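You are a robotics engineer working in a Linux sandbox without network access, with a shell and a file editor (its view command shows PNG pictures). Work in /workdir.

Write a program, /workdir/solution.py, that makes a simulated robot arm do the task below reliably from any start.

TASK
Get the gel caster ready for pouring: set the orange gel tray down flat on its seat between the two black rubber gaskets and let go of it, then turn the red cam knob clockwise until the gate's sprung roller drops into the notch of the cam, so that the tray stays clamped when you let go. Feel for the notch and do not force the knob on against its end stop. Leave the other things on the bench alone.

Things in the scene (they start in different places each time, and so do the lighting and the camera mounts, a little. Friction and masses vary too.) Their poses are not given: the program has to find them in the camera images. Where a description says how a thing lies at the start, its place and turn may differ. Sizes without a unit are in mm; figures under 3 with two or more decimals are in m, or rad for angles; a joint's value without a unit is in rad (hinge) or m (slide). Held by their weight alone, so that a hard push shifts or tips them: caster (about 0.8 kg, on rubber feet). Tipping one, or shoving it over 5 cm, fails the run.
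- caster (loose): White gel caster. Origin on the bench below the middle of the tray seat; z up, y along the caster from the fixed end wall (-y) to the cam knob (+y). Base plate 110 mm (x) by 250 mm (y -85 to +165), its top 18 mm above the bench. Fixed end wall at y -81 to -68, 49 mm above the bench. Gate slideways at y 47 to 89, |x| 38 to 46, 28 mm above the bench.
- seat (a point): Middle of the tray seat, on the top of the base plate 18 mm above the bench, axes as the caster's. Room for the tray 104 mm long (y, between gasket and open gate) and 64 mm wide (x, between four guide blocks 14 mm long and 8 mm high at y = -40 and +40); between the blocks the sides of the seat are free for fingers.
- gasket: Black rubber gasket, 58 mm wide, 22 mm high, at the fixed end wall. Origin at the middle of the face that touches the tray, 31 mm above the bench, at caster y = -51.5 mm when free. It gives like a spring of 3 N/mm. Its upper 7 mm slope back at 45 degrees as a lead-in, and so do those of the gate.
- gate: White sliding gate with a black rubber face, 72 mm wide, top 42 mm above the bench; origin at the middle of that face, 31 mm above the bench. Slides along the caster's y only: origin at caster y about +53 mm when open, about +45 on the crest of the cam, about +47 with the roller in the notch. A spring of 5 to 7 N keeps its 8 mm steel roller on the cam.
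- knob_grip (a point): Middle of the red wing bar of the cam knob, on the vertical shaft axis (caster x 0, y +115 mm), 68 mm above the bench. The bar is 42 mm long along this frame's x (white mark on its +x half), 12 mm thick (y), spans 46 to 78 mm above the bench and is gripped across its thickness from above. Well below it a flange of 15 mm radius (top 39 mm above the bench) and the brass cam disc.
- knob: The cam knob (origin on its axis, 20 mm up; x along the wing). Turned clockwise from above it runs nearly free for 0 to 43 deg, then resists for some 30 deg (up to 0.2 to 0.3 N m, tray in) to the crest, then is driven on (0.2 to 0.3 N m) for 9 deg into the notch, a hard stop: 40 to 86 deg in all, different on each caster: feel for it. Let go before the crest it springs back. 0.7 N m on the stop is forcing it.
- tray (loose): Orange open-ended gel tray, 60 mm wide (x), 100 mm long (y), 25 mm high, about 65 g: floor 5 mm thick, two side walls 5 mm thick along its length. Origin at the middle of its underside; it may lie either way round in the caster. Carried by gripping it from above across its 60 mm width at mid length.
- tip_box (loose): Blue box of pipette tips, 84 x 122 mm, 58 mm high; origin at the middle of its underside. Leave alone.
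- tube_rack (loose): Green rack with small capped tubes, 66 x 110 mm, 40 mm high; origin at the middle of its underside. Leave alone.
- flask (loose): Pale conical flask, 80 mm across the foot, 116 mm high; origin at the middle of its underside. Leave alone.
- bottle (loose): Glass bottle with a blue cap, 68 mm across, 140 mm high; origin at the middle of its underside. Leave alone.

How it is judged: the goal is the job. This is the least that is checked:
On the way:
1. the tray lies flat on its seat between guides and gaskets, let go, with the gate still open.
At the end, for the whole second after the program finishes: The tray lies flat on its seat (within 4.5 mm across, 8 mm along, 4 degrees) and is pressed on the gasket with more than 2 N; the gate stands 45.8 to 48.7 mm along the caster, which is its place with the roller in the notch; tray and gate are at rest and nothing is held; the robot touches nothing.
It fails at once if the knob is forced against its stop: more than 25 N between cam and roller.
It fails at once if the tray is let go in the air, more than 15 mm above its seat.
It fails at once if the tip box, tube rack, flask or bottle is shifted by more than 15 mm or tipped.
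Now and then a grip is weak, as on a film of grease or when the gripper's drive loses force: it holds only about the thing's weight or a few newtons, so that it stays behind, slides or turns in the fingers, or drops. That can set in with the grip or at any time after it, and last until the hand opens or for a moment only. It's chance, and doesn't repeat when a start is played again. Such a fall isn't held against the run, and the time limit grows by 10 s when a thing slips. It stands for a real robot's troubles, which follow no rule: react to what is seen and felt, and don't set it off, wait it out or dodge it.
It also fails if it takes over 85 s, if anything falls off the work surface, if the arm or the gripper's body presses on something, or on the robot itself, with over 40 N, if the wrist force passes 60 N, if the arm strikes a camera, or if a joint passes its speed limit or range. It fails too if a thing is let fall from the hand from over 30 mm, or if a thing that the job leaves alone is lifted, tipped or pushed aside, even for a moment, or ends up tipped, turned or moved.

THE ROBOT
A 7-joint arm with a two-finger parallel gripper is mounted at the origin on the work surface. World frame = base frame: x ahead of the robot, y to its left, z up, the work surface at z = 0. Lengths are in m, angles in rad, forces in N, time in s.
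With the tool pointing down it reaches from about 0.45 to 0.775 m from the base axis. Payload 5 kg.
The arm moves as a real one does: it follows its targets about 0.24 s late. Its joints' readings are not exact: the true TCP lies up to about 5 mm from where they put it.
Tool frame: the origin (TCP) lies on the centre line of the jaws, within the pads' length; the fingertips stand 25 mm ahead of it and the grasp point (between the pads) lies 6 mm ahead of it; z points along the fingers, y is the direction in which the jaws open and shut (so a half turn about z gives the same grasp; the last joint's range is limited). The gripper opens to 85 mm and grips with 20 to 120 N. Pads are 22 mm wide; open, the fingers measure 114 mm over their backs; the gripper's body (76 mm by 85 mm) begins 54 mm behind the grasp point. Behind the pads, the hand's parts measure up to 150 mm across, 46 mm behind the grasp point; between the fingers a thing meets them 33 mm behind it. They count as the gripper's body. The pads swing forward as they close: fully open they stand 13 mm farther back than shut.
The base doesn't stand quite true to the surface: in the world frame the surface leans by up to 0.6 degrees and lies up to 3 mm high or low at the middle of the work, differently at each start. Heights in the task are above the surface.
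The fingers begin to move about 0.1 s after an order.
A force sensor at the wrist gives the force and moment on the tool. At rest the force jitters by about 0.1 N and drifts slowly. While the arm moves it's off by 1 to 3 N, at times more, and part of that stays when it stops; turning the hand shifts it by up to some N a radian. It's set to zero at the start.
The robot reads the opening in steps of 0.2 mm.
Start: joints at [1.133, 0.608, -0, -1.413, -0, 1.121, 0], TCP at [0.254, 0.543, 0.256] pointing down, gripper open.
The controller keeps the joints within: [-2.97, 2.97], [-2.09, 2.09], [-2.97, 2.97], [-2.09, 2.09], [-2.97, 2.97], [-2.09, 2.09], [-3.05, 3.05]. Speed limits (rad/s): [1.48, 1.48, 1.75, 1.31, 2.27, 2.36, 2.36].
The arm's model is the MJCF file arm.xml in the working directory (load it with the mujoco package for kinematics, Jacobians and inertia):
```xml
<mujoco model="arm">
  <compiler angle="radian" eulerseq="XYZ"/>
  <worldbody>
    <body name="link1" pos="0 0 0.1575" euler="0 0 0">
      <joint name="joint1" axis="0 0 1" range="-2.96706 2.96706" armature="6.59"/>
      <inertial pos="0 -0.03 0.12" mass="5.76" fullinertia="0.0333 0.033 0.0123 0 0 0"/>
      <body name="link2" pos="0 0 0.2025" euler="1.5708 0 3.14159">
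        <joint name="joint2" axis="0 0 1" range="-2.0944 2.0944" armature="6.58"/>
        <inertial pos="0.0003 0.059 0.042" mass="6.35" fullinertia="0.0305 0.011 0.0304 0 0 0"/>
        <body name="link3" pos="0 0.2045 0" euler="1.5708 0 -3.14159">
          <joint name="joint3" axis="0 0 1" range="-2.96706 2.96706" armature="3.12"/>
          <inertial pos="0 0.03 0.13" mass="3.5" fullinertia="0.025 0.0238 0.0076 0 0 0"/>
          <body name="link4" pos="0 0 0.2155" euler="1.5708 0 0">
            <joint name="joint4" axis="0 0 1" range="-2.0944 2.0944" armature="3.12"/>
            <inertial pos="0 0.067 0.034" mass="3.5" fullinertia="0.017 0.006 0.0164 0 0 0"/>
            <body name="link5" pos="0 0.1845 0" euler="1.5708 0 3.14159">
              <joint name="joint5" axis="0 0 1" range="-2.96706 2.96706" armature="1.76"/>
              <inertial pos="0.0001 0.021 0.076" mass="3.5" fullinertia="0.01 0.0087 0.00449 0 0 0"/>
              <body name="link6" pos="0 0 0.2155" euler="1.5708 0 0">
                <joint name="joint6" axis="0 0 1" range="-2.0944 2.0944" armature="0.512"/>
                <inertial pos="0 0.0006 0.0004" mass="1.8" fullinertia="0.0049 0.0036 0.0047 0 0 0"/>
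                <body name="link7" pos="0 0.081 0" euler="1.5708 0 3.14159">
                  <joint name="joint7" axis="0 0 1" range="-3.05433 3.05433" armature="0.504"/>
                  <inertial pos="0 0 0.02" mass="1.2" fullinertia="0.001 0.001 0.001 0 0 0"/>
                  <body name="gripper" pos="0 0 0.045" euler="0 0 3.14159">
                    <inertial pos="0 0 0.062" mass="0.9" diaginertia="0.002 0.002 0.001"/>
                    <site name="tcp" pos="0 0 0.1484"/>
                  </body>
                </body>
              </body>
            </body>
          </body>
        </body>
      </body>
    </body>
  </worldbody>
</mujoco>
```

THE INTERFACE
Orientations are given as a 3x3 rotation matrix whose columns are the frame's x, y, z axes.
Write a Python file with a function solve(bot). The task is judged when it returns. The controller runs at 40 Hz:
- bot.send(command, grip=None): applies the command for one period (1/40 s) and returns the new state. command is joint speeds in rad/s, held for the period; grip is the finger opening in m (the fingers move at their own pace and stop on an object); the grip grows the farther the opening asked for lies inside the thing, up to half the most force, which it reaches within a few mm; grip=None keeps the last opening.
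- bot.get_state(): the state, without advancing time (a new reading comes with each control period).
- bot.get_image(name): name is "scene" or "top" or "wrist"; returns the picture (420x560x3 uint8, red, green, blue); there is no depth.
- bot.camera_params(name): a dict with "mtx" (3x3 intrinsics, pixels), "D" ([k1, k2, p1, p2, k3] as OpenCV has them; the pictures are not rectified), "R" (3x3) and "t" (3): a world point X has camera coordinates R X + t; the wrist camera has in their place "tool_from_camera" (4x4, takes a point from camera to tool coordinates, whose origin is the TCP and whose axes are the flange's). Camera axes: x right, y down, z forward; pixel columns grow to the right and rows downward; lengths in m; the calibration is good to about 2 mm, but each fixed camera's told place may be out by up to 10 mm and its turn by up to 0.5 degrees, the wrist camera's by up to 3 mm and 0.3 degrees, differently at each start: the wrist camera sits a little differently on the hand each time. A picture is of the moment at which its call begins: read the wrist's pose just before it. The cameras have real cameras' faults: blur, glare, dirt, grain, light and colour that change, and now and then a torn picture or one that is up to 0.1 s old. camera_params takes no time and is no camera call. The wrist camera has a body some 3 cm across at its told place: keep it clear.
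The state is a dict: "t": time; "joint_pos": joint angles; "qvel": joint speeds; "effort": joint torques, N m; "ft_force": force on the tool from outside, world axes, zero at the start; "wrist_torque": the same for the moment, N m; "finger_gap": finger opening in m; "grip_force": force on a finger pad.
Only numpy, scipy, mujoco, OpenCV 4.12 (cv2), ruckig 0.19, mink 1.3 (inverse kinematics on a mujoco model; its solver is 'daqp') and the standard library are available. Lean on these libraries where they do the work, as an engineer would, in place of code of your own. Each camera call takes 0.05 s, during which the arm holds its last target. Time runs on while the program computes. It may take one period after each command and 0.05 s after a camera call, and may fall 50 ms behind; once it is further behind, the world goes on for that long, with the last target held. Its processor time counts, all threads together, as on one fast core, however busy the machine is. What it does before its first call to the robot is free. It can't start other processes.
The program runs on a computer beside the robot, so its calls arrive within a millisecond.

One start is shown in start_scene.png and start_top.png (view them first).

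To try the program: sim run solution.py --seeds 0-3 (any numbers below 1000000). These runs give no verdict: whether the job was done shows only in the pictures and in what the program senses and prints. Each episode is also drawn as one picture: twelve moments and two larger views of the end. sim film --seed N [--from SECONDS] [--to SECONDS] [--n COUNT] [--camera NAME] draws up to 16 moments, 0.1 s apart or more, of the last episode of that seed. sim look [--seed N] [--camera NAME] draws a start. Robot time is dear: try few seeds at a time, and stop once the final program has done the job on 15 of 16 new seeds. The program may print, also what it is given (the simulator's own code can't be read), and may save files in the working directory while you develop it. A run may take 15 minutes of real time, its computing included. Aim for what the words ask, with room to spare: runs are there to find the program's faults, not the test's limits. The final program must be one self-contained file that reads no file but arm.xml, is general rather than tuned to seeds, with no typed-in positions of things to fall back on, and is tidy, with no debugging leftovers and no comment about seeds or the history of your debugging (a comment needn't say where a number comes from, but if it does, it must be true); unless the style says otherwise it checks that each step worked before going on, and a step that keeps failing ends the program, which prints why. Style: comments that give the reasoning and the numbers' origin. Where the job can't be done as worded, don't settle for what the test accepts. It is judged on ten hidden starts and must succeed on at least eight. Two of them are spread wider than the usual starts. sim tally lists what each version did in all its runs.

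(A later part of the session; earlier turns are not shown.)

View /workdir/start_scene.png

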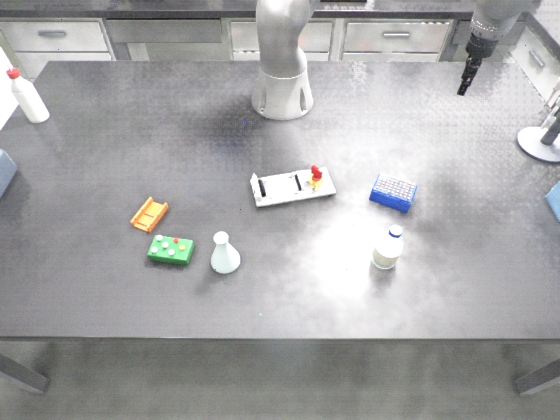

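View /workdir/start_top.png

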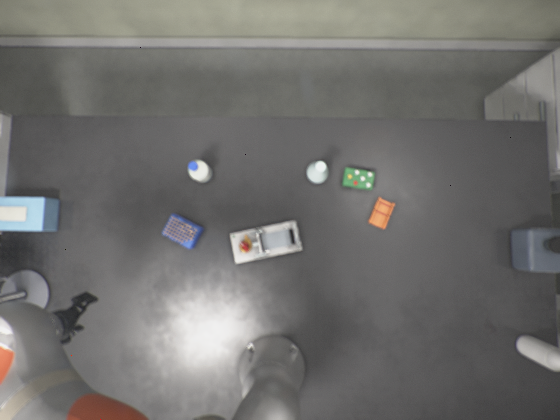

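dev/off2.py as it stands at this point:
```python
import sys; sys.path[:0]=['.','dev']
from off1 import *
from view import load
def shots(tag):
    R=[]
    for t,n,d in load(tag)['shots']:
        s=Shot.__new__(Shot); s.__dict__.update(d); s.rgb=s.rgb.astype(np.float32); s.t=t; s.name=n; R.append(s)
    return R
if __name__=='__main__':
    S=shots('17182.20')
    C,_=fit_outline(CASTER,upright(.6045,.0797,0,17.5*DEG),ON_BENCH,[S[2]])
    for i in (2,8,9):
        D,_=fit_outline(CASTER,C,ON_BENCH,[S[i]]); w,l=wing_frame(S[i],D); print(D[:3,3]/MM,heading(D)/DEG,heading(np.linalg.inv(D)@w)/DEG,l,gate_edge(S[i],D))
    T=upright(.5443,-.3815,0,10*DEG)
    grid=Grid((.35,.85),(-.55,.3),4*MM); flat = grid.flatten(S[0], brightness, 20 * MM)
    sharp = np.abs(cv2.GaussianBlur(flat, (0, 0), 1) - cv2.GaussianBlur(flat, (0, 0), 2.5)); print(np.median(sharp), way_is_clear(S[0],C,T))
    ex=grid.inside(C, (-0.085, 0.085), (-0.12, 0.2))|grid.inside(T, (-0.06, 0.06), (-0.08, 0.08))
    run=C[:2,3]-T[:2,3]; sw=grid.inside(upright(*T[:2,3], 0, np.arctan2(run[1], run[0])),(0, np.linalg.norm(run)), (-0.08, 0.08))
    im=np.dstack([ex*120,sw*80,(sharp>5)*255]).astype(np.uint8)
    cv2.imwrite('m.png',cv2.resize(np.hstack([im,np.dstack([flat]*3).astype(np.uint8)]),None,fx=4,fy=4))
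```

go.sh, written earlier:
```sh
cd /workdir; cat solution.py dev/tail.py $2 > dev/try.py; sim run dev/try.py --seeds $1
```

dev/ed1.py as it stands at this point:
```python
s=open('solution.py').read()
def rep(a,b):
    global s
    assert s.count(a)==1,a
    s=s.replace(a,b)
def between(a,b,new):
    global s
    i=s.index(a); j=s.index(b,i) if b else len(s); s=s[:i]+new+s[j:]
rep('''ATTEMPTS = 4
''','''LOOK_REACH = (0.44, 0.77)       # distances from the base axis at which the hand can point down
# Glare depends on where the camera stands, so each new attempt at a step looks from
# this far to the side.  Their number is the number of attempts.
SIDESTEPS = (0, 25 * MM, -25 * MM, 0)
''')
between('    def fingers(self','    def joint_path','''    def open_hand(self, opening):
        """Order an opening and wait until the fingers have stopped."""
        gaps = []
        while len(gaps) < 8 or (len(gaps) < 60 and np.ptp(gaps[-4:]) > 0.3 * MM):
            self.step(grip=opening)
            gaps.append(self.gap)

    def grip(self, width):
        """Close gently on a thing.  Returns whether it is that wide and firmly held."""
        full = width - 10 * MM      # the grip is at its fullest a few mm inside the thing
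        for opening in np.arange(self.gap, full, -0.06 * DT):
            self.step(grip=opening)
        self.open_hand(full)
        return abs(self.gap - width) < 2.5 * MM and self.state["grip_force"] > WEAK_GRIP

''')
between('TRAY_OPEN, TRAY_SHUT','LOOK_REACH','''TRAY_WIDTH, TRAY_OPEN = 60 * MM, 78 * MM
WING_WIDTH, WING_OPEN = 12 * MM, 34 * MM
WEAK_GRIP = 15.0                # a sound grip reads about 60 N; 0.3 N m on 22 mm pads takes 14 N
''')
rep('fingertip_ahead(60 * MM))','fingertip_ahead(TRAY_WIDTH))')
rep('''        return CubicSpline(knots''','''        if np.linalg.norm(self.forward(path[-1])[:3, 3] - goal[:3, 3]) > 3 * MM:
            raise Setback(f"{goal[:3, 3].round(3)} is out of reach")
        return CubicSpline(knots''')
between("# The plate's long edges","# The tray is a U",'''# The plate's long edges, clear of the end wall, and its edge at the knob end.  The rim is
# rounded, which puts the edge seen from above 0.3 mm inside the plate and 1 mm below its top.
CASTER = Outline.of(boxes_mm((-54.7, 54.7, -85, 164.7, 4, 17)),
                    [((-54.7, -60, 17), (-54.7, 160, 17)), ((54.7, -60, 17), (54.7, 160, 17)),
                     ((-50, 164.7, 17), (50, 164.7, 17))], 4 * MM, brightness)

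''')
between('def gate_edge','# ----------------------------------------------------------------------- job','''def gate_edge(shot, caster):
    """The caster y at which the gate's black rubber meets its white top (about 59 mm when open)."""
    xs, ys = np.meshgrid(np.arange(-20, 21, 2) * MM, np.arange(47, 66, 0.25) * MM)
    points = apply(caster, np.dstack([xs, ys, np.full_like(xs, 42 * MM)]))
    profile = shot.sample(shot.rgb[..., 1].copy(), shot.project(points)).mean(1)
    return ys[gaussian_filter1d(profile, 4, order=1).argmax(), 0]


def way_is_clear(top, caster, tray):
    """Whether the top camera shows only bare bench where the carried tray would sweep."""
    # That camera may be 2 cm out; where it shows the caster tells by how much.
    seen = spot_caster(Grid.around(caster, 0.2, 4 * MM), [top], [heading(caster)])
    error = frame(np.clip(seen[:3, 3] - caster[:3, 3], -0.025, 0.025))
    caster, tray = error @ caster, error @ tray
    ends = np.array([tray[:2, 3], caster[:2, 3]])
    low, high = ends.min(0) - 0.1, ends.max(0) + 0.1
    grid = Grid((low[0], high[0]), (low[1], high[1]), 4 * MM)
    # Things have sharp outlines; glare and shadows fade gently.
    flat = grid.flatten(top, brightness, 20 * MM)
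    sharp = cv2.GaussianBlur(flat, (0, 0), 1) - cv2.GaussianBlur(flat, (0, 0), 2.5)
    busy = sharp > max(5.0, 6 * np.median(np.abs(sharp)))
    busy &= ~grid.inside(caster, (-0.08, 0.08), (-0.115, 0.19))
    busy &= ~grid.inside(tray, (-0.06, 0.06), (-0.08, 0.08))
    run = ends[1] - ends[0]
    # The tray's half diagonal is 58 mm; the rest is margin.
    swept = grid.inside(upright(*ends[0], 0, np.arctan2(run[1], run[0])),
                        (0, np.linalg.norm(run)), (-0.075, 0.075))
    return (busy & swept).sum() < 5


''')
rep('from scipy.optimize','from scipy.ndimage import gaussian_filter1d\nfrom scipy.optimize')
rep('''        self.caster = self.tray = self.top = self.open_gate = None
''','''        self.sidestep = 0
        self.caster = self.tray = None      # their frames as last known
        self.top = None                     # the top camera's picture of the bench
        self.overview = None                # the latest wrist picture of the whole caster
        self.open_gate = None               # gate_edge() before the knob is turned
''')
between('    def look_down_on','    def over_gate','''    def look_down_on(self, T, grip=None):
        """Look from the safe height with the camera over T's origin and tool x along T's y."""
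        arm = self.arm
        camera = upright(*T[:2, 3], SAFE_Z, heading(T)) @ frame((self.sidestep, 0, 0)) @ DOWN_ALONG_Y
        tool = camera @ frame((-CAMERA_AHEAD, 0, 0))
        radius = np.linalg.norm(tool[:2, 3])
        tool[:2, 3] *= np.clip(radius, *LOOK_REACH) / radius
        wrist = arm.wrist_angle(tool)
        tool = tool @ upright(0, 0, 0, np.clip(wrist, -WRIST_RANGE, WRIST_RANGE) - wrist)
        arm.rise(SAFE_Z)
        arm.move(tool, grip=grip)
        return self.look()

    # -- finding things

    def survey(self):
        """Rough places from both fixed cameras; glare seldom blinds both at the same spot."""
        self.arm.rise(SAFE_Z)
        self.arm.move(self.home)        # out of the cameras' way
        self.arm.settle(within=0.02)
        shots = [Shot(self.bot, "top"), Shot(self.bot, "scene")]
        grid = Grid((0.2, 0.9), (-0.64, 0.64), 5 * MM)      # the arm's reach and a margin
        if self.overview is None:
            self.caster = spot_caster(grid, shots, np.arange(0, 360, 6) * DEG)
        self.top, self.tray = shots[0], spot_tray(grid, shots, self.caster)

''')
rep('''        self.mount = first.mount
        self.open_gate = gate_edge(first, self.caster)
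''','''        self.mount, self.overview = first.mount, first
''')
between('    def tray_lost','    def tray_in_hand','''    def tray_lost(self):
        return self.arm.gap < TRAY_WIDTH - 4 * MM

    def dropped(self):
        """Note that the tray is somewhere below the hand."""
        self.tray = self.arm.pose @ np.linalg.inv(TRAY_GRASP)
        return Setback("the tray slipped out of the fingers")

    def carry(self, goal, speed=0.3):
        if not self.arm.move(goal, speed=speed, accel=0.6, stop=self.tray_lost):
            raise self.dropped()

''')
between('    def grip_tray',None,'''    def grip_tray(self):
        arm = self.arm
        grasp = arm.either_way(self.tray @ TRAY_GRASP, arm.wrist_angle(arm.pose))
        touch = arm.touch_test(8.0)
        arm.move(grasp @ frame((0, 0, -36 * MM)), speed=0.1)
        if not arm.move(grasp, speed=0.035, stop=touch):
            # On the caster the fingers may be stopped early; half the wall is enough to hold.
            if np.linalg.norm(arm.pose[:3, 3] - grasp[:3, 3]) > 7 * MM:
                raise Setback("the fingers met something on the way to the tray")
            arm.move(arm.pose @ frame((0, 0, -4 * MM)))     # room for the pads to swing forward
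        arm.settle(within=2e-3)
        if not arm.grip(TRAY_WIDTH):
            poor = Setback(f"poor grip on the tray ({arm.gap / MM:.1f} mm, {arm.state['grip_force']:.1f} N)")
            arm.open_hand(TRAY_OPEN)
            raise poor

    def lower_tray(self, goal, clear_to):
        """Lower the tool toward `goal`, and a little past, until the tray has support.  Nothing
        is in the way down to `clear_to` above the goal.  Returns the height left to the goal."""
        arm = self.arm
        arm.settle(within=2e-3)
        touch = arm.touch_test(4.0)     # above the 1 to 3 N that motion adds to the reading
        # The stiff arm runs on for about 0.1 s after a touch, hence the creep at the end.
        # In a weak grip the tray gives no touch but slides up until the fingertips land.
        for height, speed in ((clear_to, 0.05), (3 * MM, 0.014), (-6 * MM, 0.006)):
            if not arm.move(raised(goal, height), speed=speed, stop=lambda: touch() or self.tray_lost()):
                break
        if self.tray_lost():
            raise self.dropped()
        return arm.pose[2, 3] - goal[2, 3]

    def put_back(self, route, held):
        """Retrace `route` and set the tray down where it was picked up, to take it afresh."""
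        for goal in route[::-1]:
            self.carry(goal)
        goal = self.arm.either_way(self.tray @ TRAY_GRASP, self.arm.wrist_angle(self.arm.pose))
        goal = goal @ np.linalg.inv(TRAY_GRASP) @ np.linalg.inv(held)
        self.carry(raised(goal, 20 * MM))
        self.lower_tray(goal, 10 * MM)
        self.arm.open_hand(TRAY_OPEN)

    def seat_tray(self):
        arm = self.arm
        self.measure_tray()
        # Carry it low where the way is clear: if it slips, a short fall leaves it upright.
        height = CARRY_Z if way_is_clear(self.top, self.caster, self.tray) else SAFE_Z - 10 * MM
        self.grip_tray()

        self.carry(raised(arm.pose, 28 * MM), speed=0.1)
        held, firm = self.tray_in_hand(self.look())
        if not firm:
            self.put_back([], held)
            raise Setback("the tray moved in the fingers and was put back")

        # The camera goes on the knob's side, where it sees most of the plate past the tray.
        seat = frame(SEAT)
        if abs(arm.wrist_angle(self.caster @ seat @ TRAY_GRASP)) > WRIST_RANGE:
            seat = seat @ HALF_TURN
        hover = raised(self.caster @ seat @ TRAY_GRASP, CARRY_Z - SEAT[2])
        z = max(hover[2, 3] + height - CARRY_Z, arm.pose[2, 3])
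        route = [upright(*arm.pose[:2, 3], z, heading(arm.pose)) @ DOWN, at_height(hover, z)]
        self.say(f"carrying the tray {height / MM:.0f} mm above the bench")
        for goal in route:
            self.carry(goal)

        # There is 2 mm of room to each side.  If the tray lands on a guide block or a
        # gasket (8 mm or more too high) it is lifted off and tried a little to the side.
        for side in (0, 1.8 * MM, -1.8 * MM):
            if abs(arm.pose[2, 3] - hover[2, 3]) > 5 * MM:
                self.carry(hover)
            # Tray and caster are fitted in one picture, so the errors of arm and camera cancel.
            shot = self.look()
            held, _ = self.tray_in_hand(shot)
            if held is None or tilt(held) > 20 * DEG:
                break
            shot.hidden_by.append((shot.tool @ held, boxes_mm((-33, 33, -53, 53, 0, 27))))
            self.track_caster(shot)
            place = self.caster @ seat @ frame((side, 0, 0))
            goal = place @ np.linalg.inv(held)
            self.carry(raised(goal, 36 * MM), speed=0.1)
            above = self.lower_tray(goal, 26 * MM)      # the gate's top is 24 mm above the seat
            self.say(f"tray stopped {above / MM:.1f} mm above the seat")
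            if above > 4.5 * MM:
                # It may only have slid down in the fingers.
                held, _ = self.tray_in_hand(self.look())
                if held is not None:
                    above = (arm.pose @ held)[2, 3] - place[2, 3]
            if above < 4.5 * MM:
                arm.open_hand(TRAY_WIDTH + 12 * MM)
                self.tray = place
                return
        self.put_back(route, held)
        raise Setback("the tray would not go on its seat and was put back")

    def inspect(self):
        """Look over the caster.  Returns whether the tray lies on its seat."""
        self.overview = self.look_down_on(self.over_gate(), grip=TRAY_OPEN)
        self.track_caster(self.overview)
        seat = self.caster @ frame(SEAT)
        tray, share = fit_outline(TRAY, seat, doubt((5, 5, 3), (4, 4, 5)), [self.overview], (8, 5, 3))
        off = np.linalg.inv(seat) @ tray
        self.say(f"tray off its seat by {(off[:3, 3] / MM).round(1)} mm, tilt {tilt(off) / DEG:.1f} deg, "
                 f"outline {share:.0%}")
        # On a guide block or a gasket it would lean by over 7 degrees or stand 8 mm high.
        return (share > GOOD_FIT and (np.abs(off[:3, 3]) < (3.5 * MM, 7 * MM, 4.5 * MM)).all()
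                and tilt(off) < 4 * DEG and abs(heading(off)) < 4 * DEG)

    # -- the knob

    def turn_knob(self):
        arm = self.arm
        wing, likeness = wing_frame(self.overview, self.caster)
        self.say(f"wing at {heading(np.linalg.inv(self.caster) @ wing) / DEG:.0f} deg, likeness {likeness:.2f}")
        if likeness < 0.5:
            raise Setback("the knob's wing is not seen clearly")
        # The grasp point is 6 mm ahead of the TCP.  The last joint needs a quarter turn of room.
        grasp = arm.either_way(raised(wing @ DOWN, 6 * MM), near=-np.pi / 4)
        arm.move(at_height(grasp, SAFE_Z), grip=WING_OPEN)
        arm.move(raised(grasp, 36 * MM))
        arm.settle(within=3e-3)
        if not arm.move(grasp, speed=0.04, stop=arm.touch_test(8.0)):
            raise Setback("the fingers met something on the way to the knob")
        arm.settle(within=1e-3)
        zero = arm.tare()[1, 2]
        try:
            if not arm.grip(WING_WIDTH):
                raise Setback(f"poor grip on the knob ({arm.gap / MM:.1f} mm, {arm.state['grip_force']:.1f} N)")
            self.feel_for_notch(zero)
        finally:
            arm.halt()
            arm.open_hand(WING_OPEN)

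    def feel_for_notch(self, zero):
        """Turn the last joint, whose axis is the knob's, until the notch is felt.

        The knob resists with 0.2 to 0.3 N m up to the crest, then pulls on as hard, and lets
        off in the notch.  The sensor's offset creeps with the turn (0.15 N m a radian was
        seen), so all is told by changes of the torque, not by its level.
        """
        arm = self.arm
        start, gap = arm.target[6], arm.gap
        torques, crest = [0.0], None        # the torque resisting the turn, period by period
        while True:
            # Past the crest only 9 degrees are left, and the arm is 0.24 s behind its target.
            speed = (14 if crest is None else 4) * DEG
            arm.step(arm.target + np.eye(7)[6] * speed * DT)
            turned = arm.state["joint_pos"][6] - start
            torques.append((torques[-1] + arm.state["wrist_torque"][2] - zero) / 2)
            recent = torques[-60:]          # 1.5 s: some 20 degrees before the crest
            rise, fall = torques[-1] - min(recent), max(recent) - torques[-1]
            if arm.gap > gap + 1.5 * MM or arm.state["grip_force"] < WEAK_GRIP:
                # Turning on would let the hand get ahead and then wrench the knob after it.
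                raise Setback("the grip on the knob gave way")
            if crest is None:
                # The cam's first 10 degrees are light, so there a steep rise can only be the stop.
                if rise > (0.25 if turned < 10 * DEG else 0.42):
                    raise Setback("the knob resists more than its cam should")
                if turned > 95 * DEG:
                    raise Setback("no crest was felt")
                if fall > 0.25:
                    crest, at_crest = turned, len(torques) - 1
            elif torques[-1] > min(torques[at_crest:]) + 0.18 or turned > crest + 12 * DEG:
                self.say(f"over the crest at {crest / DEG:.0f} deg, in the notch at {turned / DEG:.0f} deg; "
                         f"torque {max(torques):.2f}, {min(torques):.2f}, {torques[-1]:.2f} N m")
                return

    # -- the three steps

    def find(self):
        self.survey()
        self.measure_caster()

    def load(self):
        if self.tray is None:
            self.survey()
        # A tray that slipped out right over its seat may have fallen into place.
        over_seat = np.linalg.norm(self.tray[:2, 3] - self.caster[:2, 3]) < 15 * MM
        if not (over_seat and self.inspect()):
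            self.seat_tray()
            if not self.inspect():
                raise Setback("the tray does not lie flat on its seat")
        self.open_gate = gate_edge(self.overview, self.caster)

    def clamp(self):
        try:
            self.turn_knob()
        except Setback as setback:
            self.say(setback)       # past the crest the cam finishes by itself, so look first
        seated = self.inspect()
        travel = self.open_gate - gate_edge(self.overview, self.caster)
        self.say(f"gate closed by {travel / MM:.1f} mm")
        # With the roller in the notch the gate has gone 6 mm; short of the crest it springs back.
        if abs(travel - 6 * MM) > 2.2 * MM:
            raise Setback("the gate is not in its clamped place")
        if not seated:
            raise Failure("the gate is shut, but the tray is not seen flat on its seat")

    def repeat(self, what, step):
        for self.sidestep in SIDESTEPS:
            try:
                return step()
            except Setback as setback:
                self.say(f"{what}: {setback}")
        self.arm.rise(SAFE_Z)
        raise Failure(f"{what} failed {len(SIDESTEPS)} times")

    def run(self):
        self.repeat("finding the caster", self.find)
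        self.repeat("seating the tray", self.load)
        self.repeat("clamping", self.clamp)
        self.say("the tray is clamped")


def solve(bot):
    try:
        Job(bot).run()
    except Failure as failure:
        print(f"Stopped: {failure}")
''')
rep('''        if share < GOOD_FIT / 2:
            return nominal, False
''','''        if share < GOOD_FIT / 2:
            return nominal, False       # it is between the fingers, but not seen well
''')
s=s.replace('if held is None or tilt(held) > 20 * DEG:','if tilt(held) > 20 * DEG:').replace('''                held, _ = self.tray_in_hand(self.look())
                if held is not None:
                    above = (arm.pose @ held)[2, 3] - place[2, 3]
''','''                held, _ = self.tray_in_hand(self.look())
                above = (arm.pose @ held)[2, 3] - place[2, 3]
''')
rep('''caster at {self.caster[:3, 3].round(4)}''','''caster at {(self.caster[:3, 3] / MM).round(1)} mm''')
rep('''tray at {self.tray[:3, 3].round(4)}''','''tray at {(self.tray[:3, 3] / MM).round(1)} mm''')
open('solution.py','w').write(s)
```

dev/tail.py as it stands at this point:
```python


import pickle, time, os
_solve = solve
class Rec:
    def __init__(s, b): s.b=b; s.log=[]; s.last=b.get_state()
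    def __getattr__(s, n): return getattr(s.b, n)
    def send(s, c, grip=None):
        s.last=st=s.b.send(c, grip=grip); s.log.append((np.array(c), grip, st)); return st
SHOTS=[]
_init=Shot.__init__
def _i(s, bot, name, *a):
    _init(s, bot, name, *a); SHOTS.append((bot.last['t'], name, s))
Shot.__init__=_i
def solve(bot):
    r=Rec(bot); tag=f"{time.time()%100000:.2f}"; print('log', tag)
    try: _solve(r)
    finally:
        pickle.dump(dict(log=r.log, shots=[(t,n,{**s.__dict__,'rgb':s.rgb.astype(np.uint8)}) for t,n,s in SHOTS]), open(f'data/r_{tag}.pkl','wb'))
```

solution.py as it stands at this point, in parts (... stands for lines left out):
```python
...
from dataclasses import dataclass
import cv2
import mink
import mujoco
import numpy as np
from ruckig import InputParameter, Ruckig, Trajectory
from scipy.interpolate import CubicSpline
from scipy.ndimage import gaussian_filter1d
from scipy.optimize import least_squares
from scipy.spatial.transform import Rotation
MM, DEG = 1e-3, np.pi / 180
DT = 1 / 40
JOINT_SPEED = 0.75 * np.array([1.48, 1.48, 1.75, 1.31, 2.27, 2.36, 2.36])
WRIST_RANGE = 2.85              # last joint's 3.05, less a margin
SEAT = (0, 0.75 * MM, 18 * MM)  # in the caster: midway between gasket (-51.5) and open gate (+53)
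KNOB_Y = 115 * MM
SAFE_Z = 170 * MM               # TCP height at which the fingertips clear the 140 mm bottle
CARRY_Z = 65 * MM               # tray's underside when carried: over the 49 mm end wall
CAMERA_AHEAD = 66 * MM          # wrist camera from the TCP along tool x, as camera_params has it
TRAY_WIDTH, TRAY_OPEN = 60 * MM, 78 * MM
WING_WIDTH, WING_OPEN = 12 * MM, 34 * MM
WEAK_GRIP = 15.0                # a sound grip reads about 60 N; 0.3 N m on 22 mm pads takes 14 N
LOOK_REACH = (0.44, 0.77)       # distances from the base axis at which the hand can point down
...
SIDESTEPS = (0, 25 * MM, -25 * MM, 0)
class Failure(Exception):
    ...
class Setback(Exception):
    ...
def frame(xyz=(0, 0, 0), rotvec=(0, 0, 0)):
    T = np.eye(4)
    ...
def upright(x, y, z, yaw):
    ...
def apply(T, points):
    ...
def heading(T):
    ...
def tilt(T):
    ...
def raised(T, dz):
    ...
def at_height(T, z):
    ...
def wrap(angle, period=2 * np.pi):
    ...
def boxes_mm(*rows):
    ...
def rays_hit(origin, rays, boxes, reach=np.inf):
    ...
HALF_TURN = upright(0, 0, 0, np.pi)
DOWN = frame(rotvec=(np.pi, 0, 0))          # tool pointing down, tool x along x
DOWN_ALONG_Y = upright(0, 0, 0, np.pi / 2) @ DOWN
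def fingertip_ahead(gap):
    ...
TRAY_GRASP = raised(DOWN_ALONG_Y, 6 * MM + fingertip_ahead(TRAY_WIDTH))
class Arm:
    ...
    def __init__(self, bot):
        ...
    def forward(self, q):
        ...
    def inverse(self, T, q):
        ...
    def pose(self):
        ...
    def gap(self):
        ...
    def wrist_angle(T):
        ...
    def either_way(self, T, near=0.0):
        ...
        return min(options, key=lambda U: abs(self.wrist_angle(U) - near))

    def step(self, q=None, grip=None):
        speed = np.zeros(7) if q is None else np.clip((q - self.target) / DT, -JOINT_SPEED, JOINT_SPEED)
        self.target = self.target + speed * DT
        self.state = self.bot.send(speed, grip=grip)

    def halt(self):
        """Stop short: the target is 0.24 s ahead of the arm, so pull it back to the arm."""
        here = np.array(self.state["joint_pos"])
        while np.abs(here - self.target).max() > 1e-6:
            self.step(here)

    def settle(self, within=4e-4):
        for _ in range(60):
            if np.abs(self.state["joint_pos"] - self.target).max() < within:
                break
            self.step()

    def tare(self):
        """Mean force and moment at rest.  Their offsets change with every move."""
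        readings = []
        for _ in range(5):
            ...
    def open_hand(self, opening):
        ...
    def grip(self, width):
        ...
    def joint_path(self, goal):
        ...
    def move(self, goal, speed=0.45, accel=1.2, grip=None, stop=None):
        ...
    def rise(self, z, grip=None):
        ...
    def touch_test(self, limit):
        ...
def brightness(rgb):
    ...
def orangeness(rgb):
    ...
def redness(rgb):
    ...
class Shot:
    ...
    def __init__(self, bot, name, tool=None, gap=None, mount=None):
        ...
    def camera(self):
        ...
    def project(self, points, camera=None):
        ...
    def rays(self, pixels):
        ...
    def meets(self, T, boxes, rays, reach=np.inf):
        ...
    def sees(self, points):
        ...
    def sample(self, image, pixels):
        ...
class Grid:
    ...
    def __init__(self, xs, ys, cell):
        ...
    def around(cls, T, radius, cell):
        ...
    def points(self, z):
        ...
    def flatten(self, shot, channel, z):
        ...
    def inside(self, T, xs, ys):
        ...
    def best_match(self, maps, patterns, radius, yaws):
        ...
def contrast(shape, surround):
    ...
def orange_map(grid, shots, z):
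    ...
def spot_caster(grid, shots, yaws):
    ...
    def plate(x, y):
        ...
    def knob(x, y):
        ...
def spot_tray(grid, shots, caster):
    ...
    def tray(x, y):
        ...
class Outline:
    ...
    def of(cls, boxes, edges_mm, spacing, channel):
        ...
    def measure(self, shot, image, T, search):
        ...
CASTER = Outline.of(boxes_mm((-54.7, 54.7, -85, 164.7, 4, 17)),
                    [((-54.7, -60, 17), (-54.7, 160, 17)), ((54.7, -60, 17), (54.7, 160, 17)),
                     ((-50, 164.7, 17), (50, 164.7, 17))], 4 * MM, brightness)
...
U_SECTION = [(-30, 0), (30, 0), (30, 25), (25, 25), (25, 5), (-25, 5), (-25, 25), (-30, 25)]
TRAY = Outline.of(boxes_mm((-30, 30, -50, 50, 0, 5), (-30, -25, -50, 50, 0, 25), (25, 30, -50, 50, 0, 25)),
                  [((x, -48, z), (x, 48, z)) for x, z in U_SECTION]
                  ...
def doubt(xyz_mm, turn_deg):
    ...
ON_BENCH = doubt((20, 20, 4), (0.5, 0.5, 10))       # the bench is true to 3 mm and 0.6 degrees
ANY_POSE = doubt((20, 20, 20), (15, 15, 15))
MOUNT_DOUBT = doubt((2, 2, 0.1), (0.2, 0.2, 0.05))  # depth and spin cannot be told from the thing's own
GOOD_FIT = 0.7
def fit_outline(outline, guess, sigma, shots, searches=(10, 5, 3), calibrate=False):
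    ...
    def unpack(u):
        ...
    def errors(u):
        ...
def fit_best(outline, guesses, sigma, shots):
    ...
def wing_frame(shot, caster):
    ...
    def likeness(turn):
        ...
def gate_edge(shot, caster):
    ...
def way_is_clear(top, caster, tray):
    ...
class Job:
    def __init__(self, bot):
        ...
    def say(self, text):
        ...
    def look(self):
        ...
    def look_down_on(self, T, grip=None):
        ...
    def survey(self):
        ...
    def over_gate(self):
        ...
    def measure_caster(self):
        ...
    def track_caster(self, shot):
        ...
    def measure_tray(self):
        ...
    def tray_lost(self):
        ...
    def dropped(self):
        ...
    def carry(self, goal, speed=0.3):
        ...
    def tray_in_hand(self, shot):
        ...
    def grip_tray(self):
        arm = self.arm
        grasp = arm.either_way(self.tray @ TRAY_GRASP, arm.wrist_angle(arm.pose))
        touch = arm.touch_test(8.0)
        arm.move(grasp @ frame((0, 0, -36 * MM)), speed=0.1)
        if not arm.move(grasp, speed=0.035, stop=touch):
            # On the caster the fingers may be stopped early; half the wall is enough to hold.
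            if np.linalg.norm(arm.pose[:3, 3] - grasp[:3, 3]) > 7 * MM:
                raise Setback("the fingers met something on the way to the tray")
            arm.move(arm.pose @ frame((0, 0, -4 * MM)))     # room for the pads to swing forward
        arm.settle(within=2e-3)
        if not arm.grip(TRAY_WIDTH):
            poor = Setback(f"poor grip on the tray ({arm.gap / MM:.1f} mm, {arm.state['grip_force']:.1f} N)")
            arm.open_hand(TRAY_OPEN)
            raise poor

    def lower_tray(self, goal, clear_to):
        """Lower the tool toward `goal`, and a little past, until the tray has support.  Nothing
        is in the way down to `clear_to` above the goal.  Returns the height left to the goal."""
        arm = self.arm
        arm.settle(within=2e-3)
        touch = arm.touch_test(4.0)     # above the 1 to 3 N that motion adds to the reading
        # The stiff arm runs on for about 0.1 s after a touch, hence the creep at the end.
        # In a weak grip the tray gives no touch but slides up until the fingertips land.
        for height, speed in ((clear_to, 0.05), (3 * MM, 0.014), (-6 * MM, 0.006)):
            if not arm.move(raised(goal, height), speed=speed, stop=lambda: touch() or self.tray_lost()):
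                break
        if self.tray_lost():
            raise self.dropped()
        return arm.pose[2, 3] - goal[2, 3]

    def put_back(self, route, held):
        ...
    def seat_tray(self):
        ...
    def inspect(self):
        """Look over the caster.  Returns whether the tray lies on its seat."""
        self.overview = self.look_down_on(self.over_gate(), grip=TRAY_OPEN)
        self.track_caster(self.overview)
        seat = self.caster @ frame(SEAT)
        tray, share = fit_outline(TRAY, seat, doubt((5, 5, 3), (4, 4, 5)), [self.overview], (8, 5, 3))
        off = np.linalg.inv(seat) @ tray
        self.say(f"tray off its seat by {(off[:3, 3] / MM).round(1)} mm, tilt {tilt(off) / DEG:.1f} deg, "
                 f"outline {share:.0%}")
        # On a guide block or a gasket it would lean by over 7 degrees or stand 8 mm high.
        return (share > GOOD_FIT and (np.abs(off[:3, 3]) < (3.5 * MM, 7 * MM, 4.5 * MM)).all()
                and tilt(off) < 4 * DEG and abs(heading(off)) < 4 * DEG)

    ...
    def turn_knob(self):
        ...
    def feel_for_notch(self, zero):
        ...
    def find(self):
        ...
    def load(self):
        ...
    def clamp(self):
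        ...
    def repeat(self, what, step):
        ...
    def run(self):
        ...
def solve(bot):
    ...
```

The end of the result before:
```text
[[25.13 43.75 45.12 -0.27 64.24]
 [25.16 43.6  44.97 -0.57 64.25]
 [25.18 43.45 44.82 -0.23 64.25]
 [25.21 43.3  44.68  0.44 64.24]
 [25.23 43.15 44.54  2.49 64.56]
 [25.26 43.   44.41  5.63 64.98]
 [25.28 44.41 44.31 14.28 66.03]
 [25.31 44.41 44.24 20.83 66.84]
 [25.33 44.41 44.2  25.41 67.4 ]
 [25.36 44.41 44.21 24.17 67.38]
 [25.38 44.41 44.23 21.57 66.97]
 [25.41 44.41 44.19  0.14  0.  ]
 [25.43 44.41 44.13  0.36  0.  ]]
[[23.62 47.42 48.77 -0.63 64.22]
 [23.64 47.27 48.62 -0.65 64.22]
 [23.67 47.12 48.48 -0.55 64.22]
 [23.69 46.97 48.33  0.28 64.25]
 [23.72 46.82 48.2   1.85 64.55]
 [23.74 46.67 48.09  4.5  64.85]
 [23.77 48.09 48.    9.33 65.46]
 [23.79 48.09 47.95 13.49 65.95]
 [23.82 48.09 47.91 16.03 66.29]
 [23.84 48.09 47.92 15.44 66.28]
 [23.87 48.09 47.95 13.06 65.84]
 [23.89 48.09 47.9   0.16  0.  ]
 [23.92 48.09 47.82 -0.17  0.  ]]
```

```bash
cd /workdir; cat > dev/ed2.py <<'E'
exec(open('dev/ed1.py').read().split("rep('''ATTEMPTS")[0])
between('    def halt','    def settle','''    def halt(self):
        """Stop short.  The target is 0.24 s ahead of the arm, so it is thrown as far behind
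        the arm for a moment, as a brake, and then put where the arm was."""
        here = np.array(self.state["joint_pos"])
        behind = 2 * here - self.target
        for _ in range(3):
            self.step(behind)
        while np.abs(here - self.target).max() > 1e-6:
            self.step(here)

''')
rep('''        # The stiff arm runs on for about 0.1 s after a touch, hence the creep at the end.
''','''        # The arm is stiff and late: a touch was measured to peak at some 3.5 N per mm/s.
''')
rep('(3 * MM, 0.014), (-6 * MM, 0.006)','(3 * MM, 0.009), (-6 * MM, 0.004)')
rep('''        # On a guide block or a gasket it would lean by over 7 degrees or stand 8 mm high.
        return (share > GOOD_FIT and (np.abs(off[:3, 3]) < (3.5 * MM, 7 * MM, 4.5 * MM)).all()
                and tilt(off) < 4 * DEG and abs(heading(off)) < 4 * DEG)
''','''        # On a guide block or a gasket a corner would stand at least 8 mm high.
        return (share > GOOD_FIT and abs(off[0, 3]) < 3.5 * MM and abs(off[1, 3]) < 7 * MM
                and corner < 5.5 * MM and abs(heading(off)) < 4 * DEG)
''')
rep('''        self.say(f"tray off its seat by {(off[:3, 3] / MM).round(1)} mm, tilt {tilt(off) / DEG:.1f} deg, "
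                 f"outline {share:.0%}")
''','''        corner = apply(off, [(x * MM, y * MM, 0) for x in (-30, 30) for y in (-50, 50)])[:, 2].max()
        self.say(f"tray off its seat by {(off[:2, 3] / MM).round(1)} mm, "
                 f"highest corner {corner / MM:.1f} mm, outline {share:.0%}")
''')
rep('doubt((5, 5, 3), (4, 4, 5))','doubt((5, 5, 3), (4, 2.5, 5))')
rep('''        if not arm.move(grasp, speed=0.035, stop=touch):
''','''        # On the open bench nothing should meet the fingers; on the caster something may.
        on_caster = self.tray[2, 3] - self.caster[2, 3] > 8 * MM or tilt(self.tray) > 4 * DEG
        if not arm.move(grasp, speed=0.01 if on_caster else 0.03, stop=touch):
''')
rep('''            # On the caster the fingers may be stopped early; half the wall is enough to hold.
''','''            # Half the wall's height is enough to hold it by.
''')
open('solution.py','w').write(s)
E
python3 dev/ed2.py; sed -i 's/tag=f"{time.time()%100000:.2f}"/tag=f"{time.time()%100000:.0f}_{int(abs(bot.camera_params(chr(116)+"op")["t"][0])*1e6)%1000}"/' dev/tail.py
cat > dev/drop.py <<'E'

_send=Rec.send; _carry=Job.carry; F={'n':0,'job':None}
def carry(s,*a,**k):
    F['job']=s; return _carry(s,*a,**k)
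Job.carry=carry
def send(s,c,grip=None):
    j=F['job']
    if 'D' not in F: F['D']=DS[int(abs(s.b.camera_params('top')['t'][0])*1e6)%len(DS)]; print('drop at',F['D'])
    if j and F['n']==0 and np.linalg.norm(j.arm.pose[:2,3]-j.caster[:2,3])<F['D']: F['n']=1; print('DROP',s.last['t'])
    if 0<F['n']<12:
        F['n']+=1; grip=.0615 if F['n']<12 else .05
    return _send(s,c,grip)
Rec.send=send
DS=[.17,.11,.07,.04,.01]
E
sh dev/go.sh 16-21 dev/drop.py
python3 - <<'E'
import sys; sys.path[:0]=['.','dev']
from off2 import *
O=[]
for tag in ['17456.25','17455.68']:
  for s in shots(tag)[6:8]:
    s.hidden_by=s.hidden_by[:1]
    T,sh=fit_outline(TRAY,s.tool@np.linalg.inv(TRAY_GRASP),doubt((2, 4, 3), (0.5, 0.2, 0.4)),[s]); O.append(draw(s,TRAY,T)[300:660,400:780])
cv2.imwrite('m.png',cv2.resize(np.hstack(O),None,fx=1.3,fy=1.3))
E
```

View /workdir/m.png

```text
seed 16: ran (41.06 s, 0.73 s of it while the program computed)
  peaks (forces smoothed over 0.04 s; joint_speed as a share of its limit): {'wrist_N': 12.46, 'joint_speed': 0.71}
  printed:
    log 17575_191
    drop at 0.11
      6.3 s  caster at [457.9 125.3   5.3] mm, outline 100%
     11.4 s  tray at [ 601.5 -210.1    7.9] mm, tilt 0.4 deg, outline 92%
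     15.6 s  in hand: off by [-0.5  0.4 -0.5] mm, 0.0 deg, outline 100%
     15.6 s  carrying the tray 65 mm above the bench
    DROP 18.1
     18.6 s  seating the tray: the tray slipped out of the fingers
     20.2 s  tray off its seat by [-4.   7.5] mm, highest corner -1.4 mm, outline 47%
     24.8 s  seating the tray: the tray is not seen lying open side up (outline 40%)
     29.3 s  seating the tray: [0.435 0.067 0.17 ] is out of reach
     33.1 s  tray at [481.3  84.1  38.3] mm, tilt 18.8 deg, outline 98%
     39.0 s  seating the tray: poor grip on the tray (59.8 mm, 3.7 N)
    Stopped: seating the tray failed 4 times
seed 17: stopped at 25.52 s: the force at the wrist passed 60 N (25.52 s, 0.53 s of it while the program computed)
  peaks (forces smoothed over 0.04 s; joint_speed as a share of its limit): {'wrist_N': 87.55, 'joint_speed': 0.71}
  printed:
    log 17575_142
    drop at 0.07
      6.6 s  caster at [497.7  27.7   5.8] mm, outline 100%
     12.2 s  tray at [ 461.1 -153.8    4. ] mm, tilt 0.0 deg, outline 100%
     16.4 s  in hand: off by [-0.5  0.7  1. ] mm, 0.1 deg, outline 100%
     16.4 s  carrying the tray 65 mm above the bench
    DROP 18.45
     18.9 s  seating the tray: the tray slipped out of the fingers
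     20.6 s  tray off its seat by [-5.4 -2.6] mm, highest corner 13.0 mm, outline 62%
seed 18: ran (67.68 s, 0.5 s of it while the program computed)
  peaks (forces smoothed over 0.04 s; joint_speed as a share of its limit): {'wrist_N': 20.64, 'joint_speed': 0.71}
  printed:
    log 17575_397
    drop at 0.07
      6.4 s  caster at [619.   -7.5   6.3] mm, outline 100%
     11.6 s  tray at [ 494.3 -183.5    4.9] mm, tilt 0.6 deg, outline 97%
     15.4 s  seating the tray: the tray slipped out of the fingers
     19.2 s  tray at [ 493.3 -182.1    4.7] mm, tilt 0.6 deg, outline 97%
     23.4 s  in hand: off by [ 0.  -0.  -0.2] mm, 0.0 deg, outline 100%
     23.4 s  carrying the tray 65 mm above the bench
    DROP 25.5583
     26.1 s  seating the tray: the tray slipped out of the fingers
     27.7 s  tray off its seat by [-6.9 -1. ] mm, highest corner 20.0 mm, outline 70%
     32.0 s  seating the tray: the tray is not seen lying open side up (outline 37%)
     36.7 s  tray at [607.1 -22.9  35.3] mm, tilt 14.7 deg, outline 93%
     43.2 s  in hand: off by [-0.2  0.2  1.4] mm, 0.1 deg, outline 88%
     43.2 s  carrying the tray 65 mm above the bench
     45.2 s  in hand: off by [-0.1  0.5  1.9] mm, 0.0 deg, outline 88%
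     50.7 s  tray stopped 1.3 mm above the seat
     52.5 s  tray off its seat by [ 0.  -0.1] mm, highest corner 0.8 mm, outline 100%
     52.5 s  wing at 29 deg, likeness 0.85
     62.6 s  over the crest at 52 deg, in the notch at 61 deg; torque 0.21, -0.23, -0.05 N m
     66.2 s  tray off its seat by [ 0.3 -3.5] mm, highest corner 1.3 mm, outline 99%
     66.2 s  gate closed by 5.8 mm
     66.2 s  the tray is clamped
seed 19: ran (36.16 s, 0.36 s of it while the program computed)
  peaks (forces smoothed over 0.04 s; joint_speed as a share of its limit): {'wrist_N': 16.21, 'joint_speed': 0.71}
  printed:
    log 17575_54
    drop at 0.01
      6.3 s  caster at [537.1  93.8   1.9] mm, outline 100%
     11.6 s  tray at [ 4.412e+02 -3.579e+02  3.000e-01] mm, tilt 0.6 deg, outline 99%
     15.8 s  in hand: off by [-0.6  0.1  0.3] mm, 0.2 deg, outline 100%
     15.8 s  carrying the tray 65 mm above the bench
    DROP 19.1083
     19.6 s  seating the tray: the tray slipped out of the fingers
     21.3 s  tray off its seat by [ 1.4 -2. ] mm, highest corner 2.2 mm, outline 100%
     21.3 s  wing at 33 deg, likeness 0.84
     31.2 s  over the crest at 50 deg, in the notch at 58 deg; torque 0.29, -0.14, 0.04 N m
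     34.7 s  tray off its seat by [ 1.6 -3.6] mm, highest corner 2.2 mm, outline 100%
     34.7 s  gate closed by 5.8 mm
     34.7 s  the tray is clamped
seed 20: ran (57.54 s, 0.42 s of it while the program computed)
  peaks (forces smoothed over 0.04 s; joint_speed as a share of its limit): {'wrist_N': 24.14, 'joint_speed': 0.71}
  printed:
    log 17620_328
    drop at 0.04
      6.4 s  caster at [549.6  59.6   3. ] mm, outline 100%
     13.1 s  tray at [ 375.  -269.1    3.7] mm, tilt 0.5 deg, outline 99%
     17.3 s  in hand: off by [0.3 0.4 0.3] mm, 0.0 deg, outline 90%
     17.3 s  carrying the tray 65 mm above the bench
    DROP 20.1083
     20.6 s  seating the tray: the tray slipped out of the fingers
     22.3 s  tray off its seat by [-1.6  0.2] mm, highest corner 8.6 mm, outline 100%
     25.4 s  tray at [549.6  60.7  24.5] mm, tilt 1.0 deg, outline 90%
     31.9 s  in hand: off by [ 0.6 -0.1  0. ] mm, 4.4 deg, outline 90%
     31.9 s  carrying the tray 65 mm above the bench
     33.8 s  in hand: off by [ 0.8  0.1 -0.3] mm, 3.0 deg, outline 87%
     38.4 s  tray stopped 3.6 mm above the seat
     40.5 s  tray off its seat by [-1.1 -0.2] mm, highest corner 0.8 mm, outline 100%
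     40.5 s  wing at 33 deg, likeness 0.86
     52.3 s  over the crest at 76 deg, in the notch at 85 deg; torque 0.41, -0.01, 0.18 N m
     56.1 s  tray off its seat by [-1.1 -2.9] mm, highest corner 1.9 mm, outline 100%
     56.1 s  gate closed by 5.8 mm
     56.1 s  the tray is clamped
seed 21: stopped at 24.91 s: the arm or the gripper's body pressed on something with over 40 N (gripper body on tray_c1) (24.91 s, 0.54 s of it while the program computed)
  peaks (forces smoothed over 0.04 s; joint_speed as a share of its limit): {'wrist_N': 56.89, 'joint_speed': 0.71}
  printed:
    log 17634_871
    drop at 0.11
      6.7 s  caster at [528.5 -46.6   5.8] mm, outline 100%
     12.4 s  tray at [ 550.2 -315.5    7. ] mm, tilt 0.1 deg, outline 100%
     16.6 s  in hand: off by [-0.3  0.7  0.5] mm, 0.1 deg, outline 98%
     16.6 s  carrying the tray 65 mm above the bench
    DROP 18.7583
     19.3 s  seating the tray: the tray slipped out of the fingers
     20.9 s  tray off its seat by [7.1 7.2] mm, highest corner 3.7 mm, outline 37%
seed 16 drawn, picture: /workdir/pics/film_18_16.png
seed 17 drawn, picture: /workdir/pics/film_18_17.png
seed 18 drawn, picture: /workdir/pics/film_18_18.png
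seed 19 drawn, picture: /workdir/pics/film_18_19.png
seed 20 drawn, picture: /workdir/pics/film_18_20.png
seed 21 drawn, picture: /workdir/pics/film_18_21.png
6 run
```

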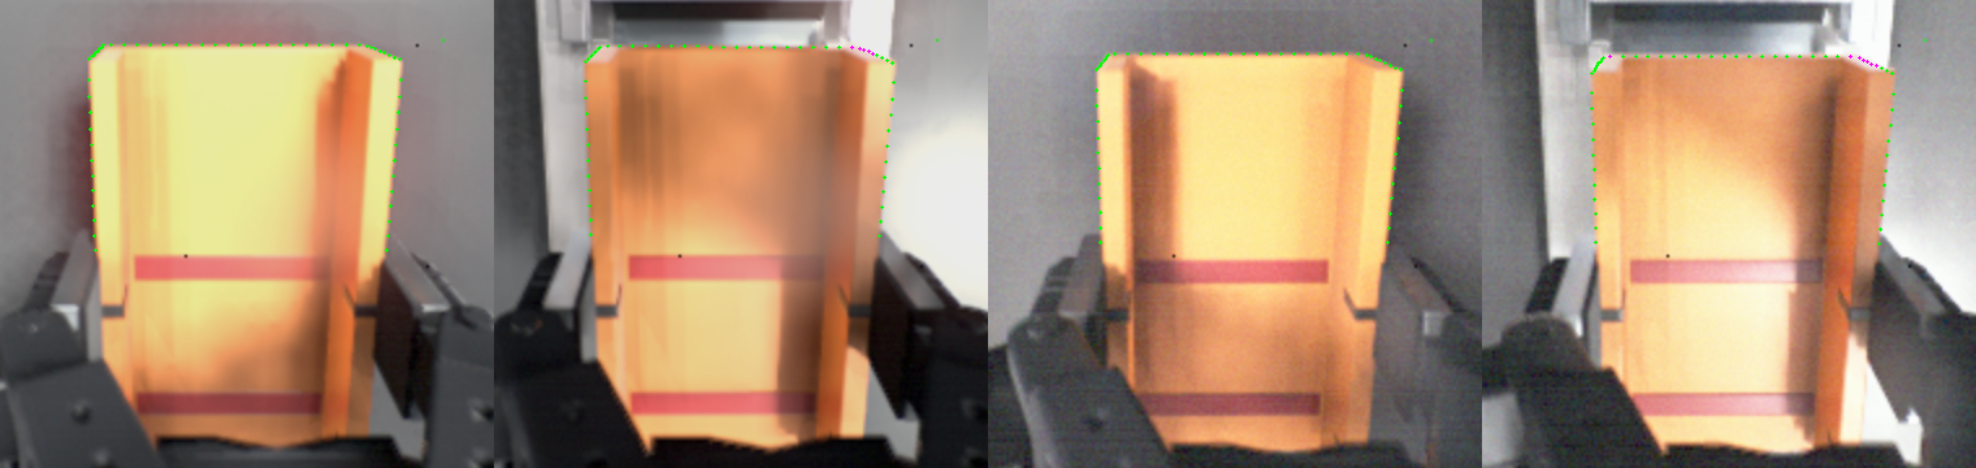

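```bash
cd /workdir; python3 - <<'E'
import sys; sys.path[:0]=['.','dev']
from off2 import *
O=[]
for tag in ['17575_191','17575_142','17575_397','17620_328','17634_871']:
  if not glob.glob(f'data/r_{tag}.pkl'): print('no',tag); continue
  I=[]
  for s in shots(tag):
    if s.t>(27 if '397' in tag else 19) and len(I)<6:
      im=s.rgb[20:340,120:460,::-1].astype(np.uint8).copy(); cv2.putText(im,f'{s.t:.1f}',(5,20),0,.7,(0,255,0)); I.append(im)
  O.append(np.hstack(I+[I[0]*0]*(6-len(I))))
cv2.imwrite('m.png',np.vstack(O))
E
sim film --seed 21 --from 18.5 --to 25 --n 12 --camera wrist;  sim film --seed 17 --from 18.3 --to 25.5 --n 12 --camera wrist
```

View /workdir/m.png

```text
picture: /workdir/pics/part_0_21.png
picture: /workdir/pics/part_1_17.png
```

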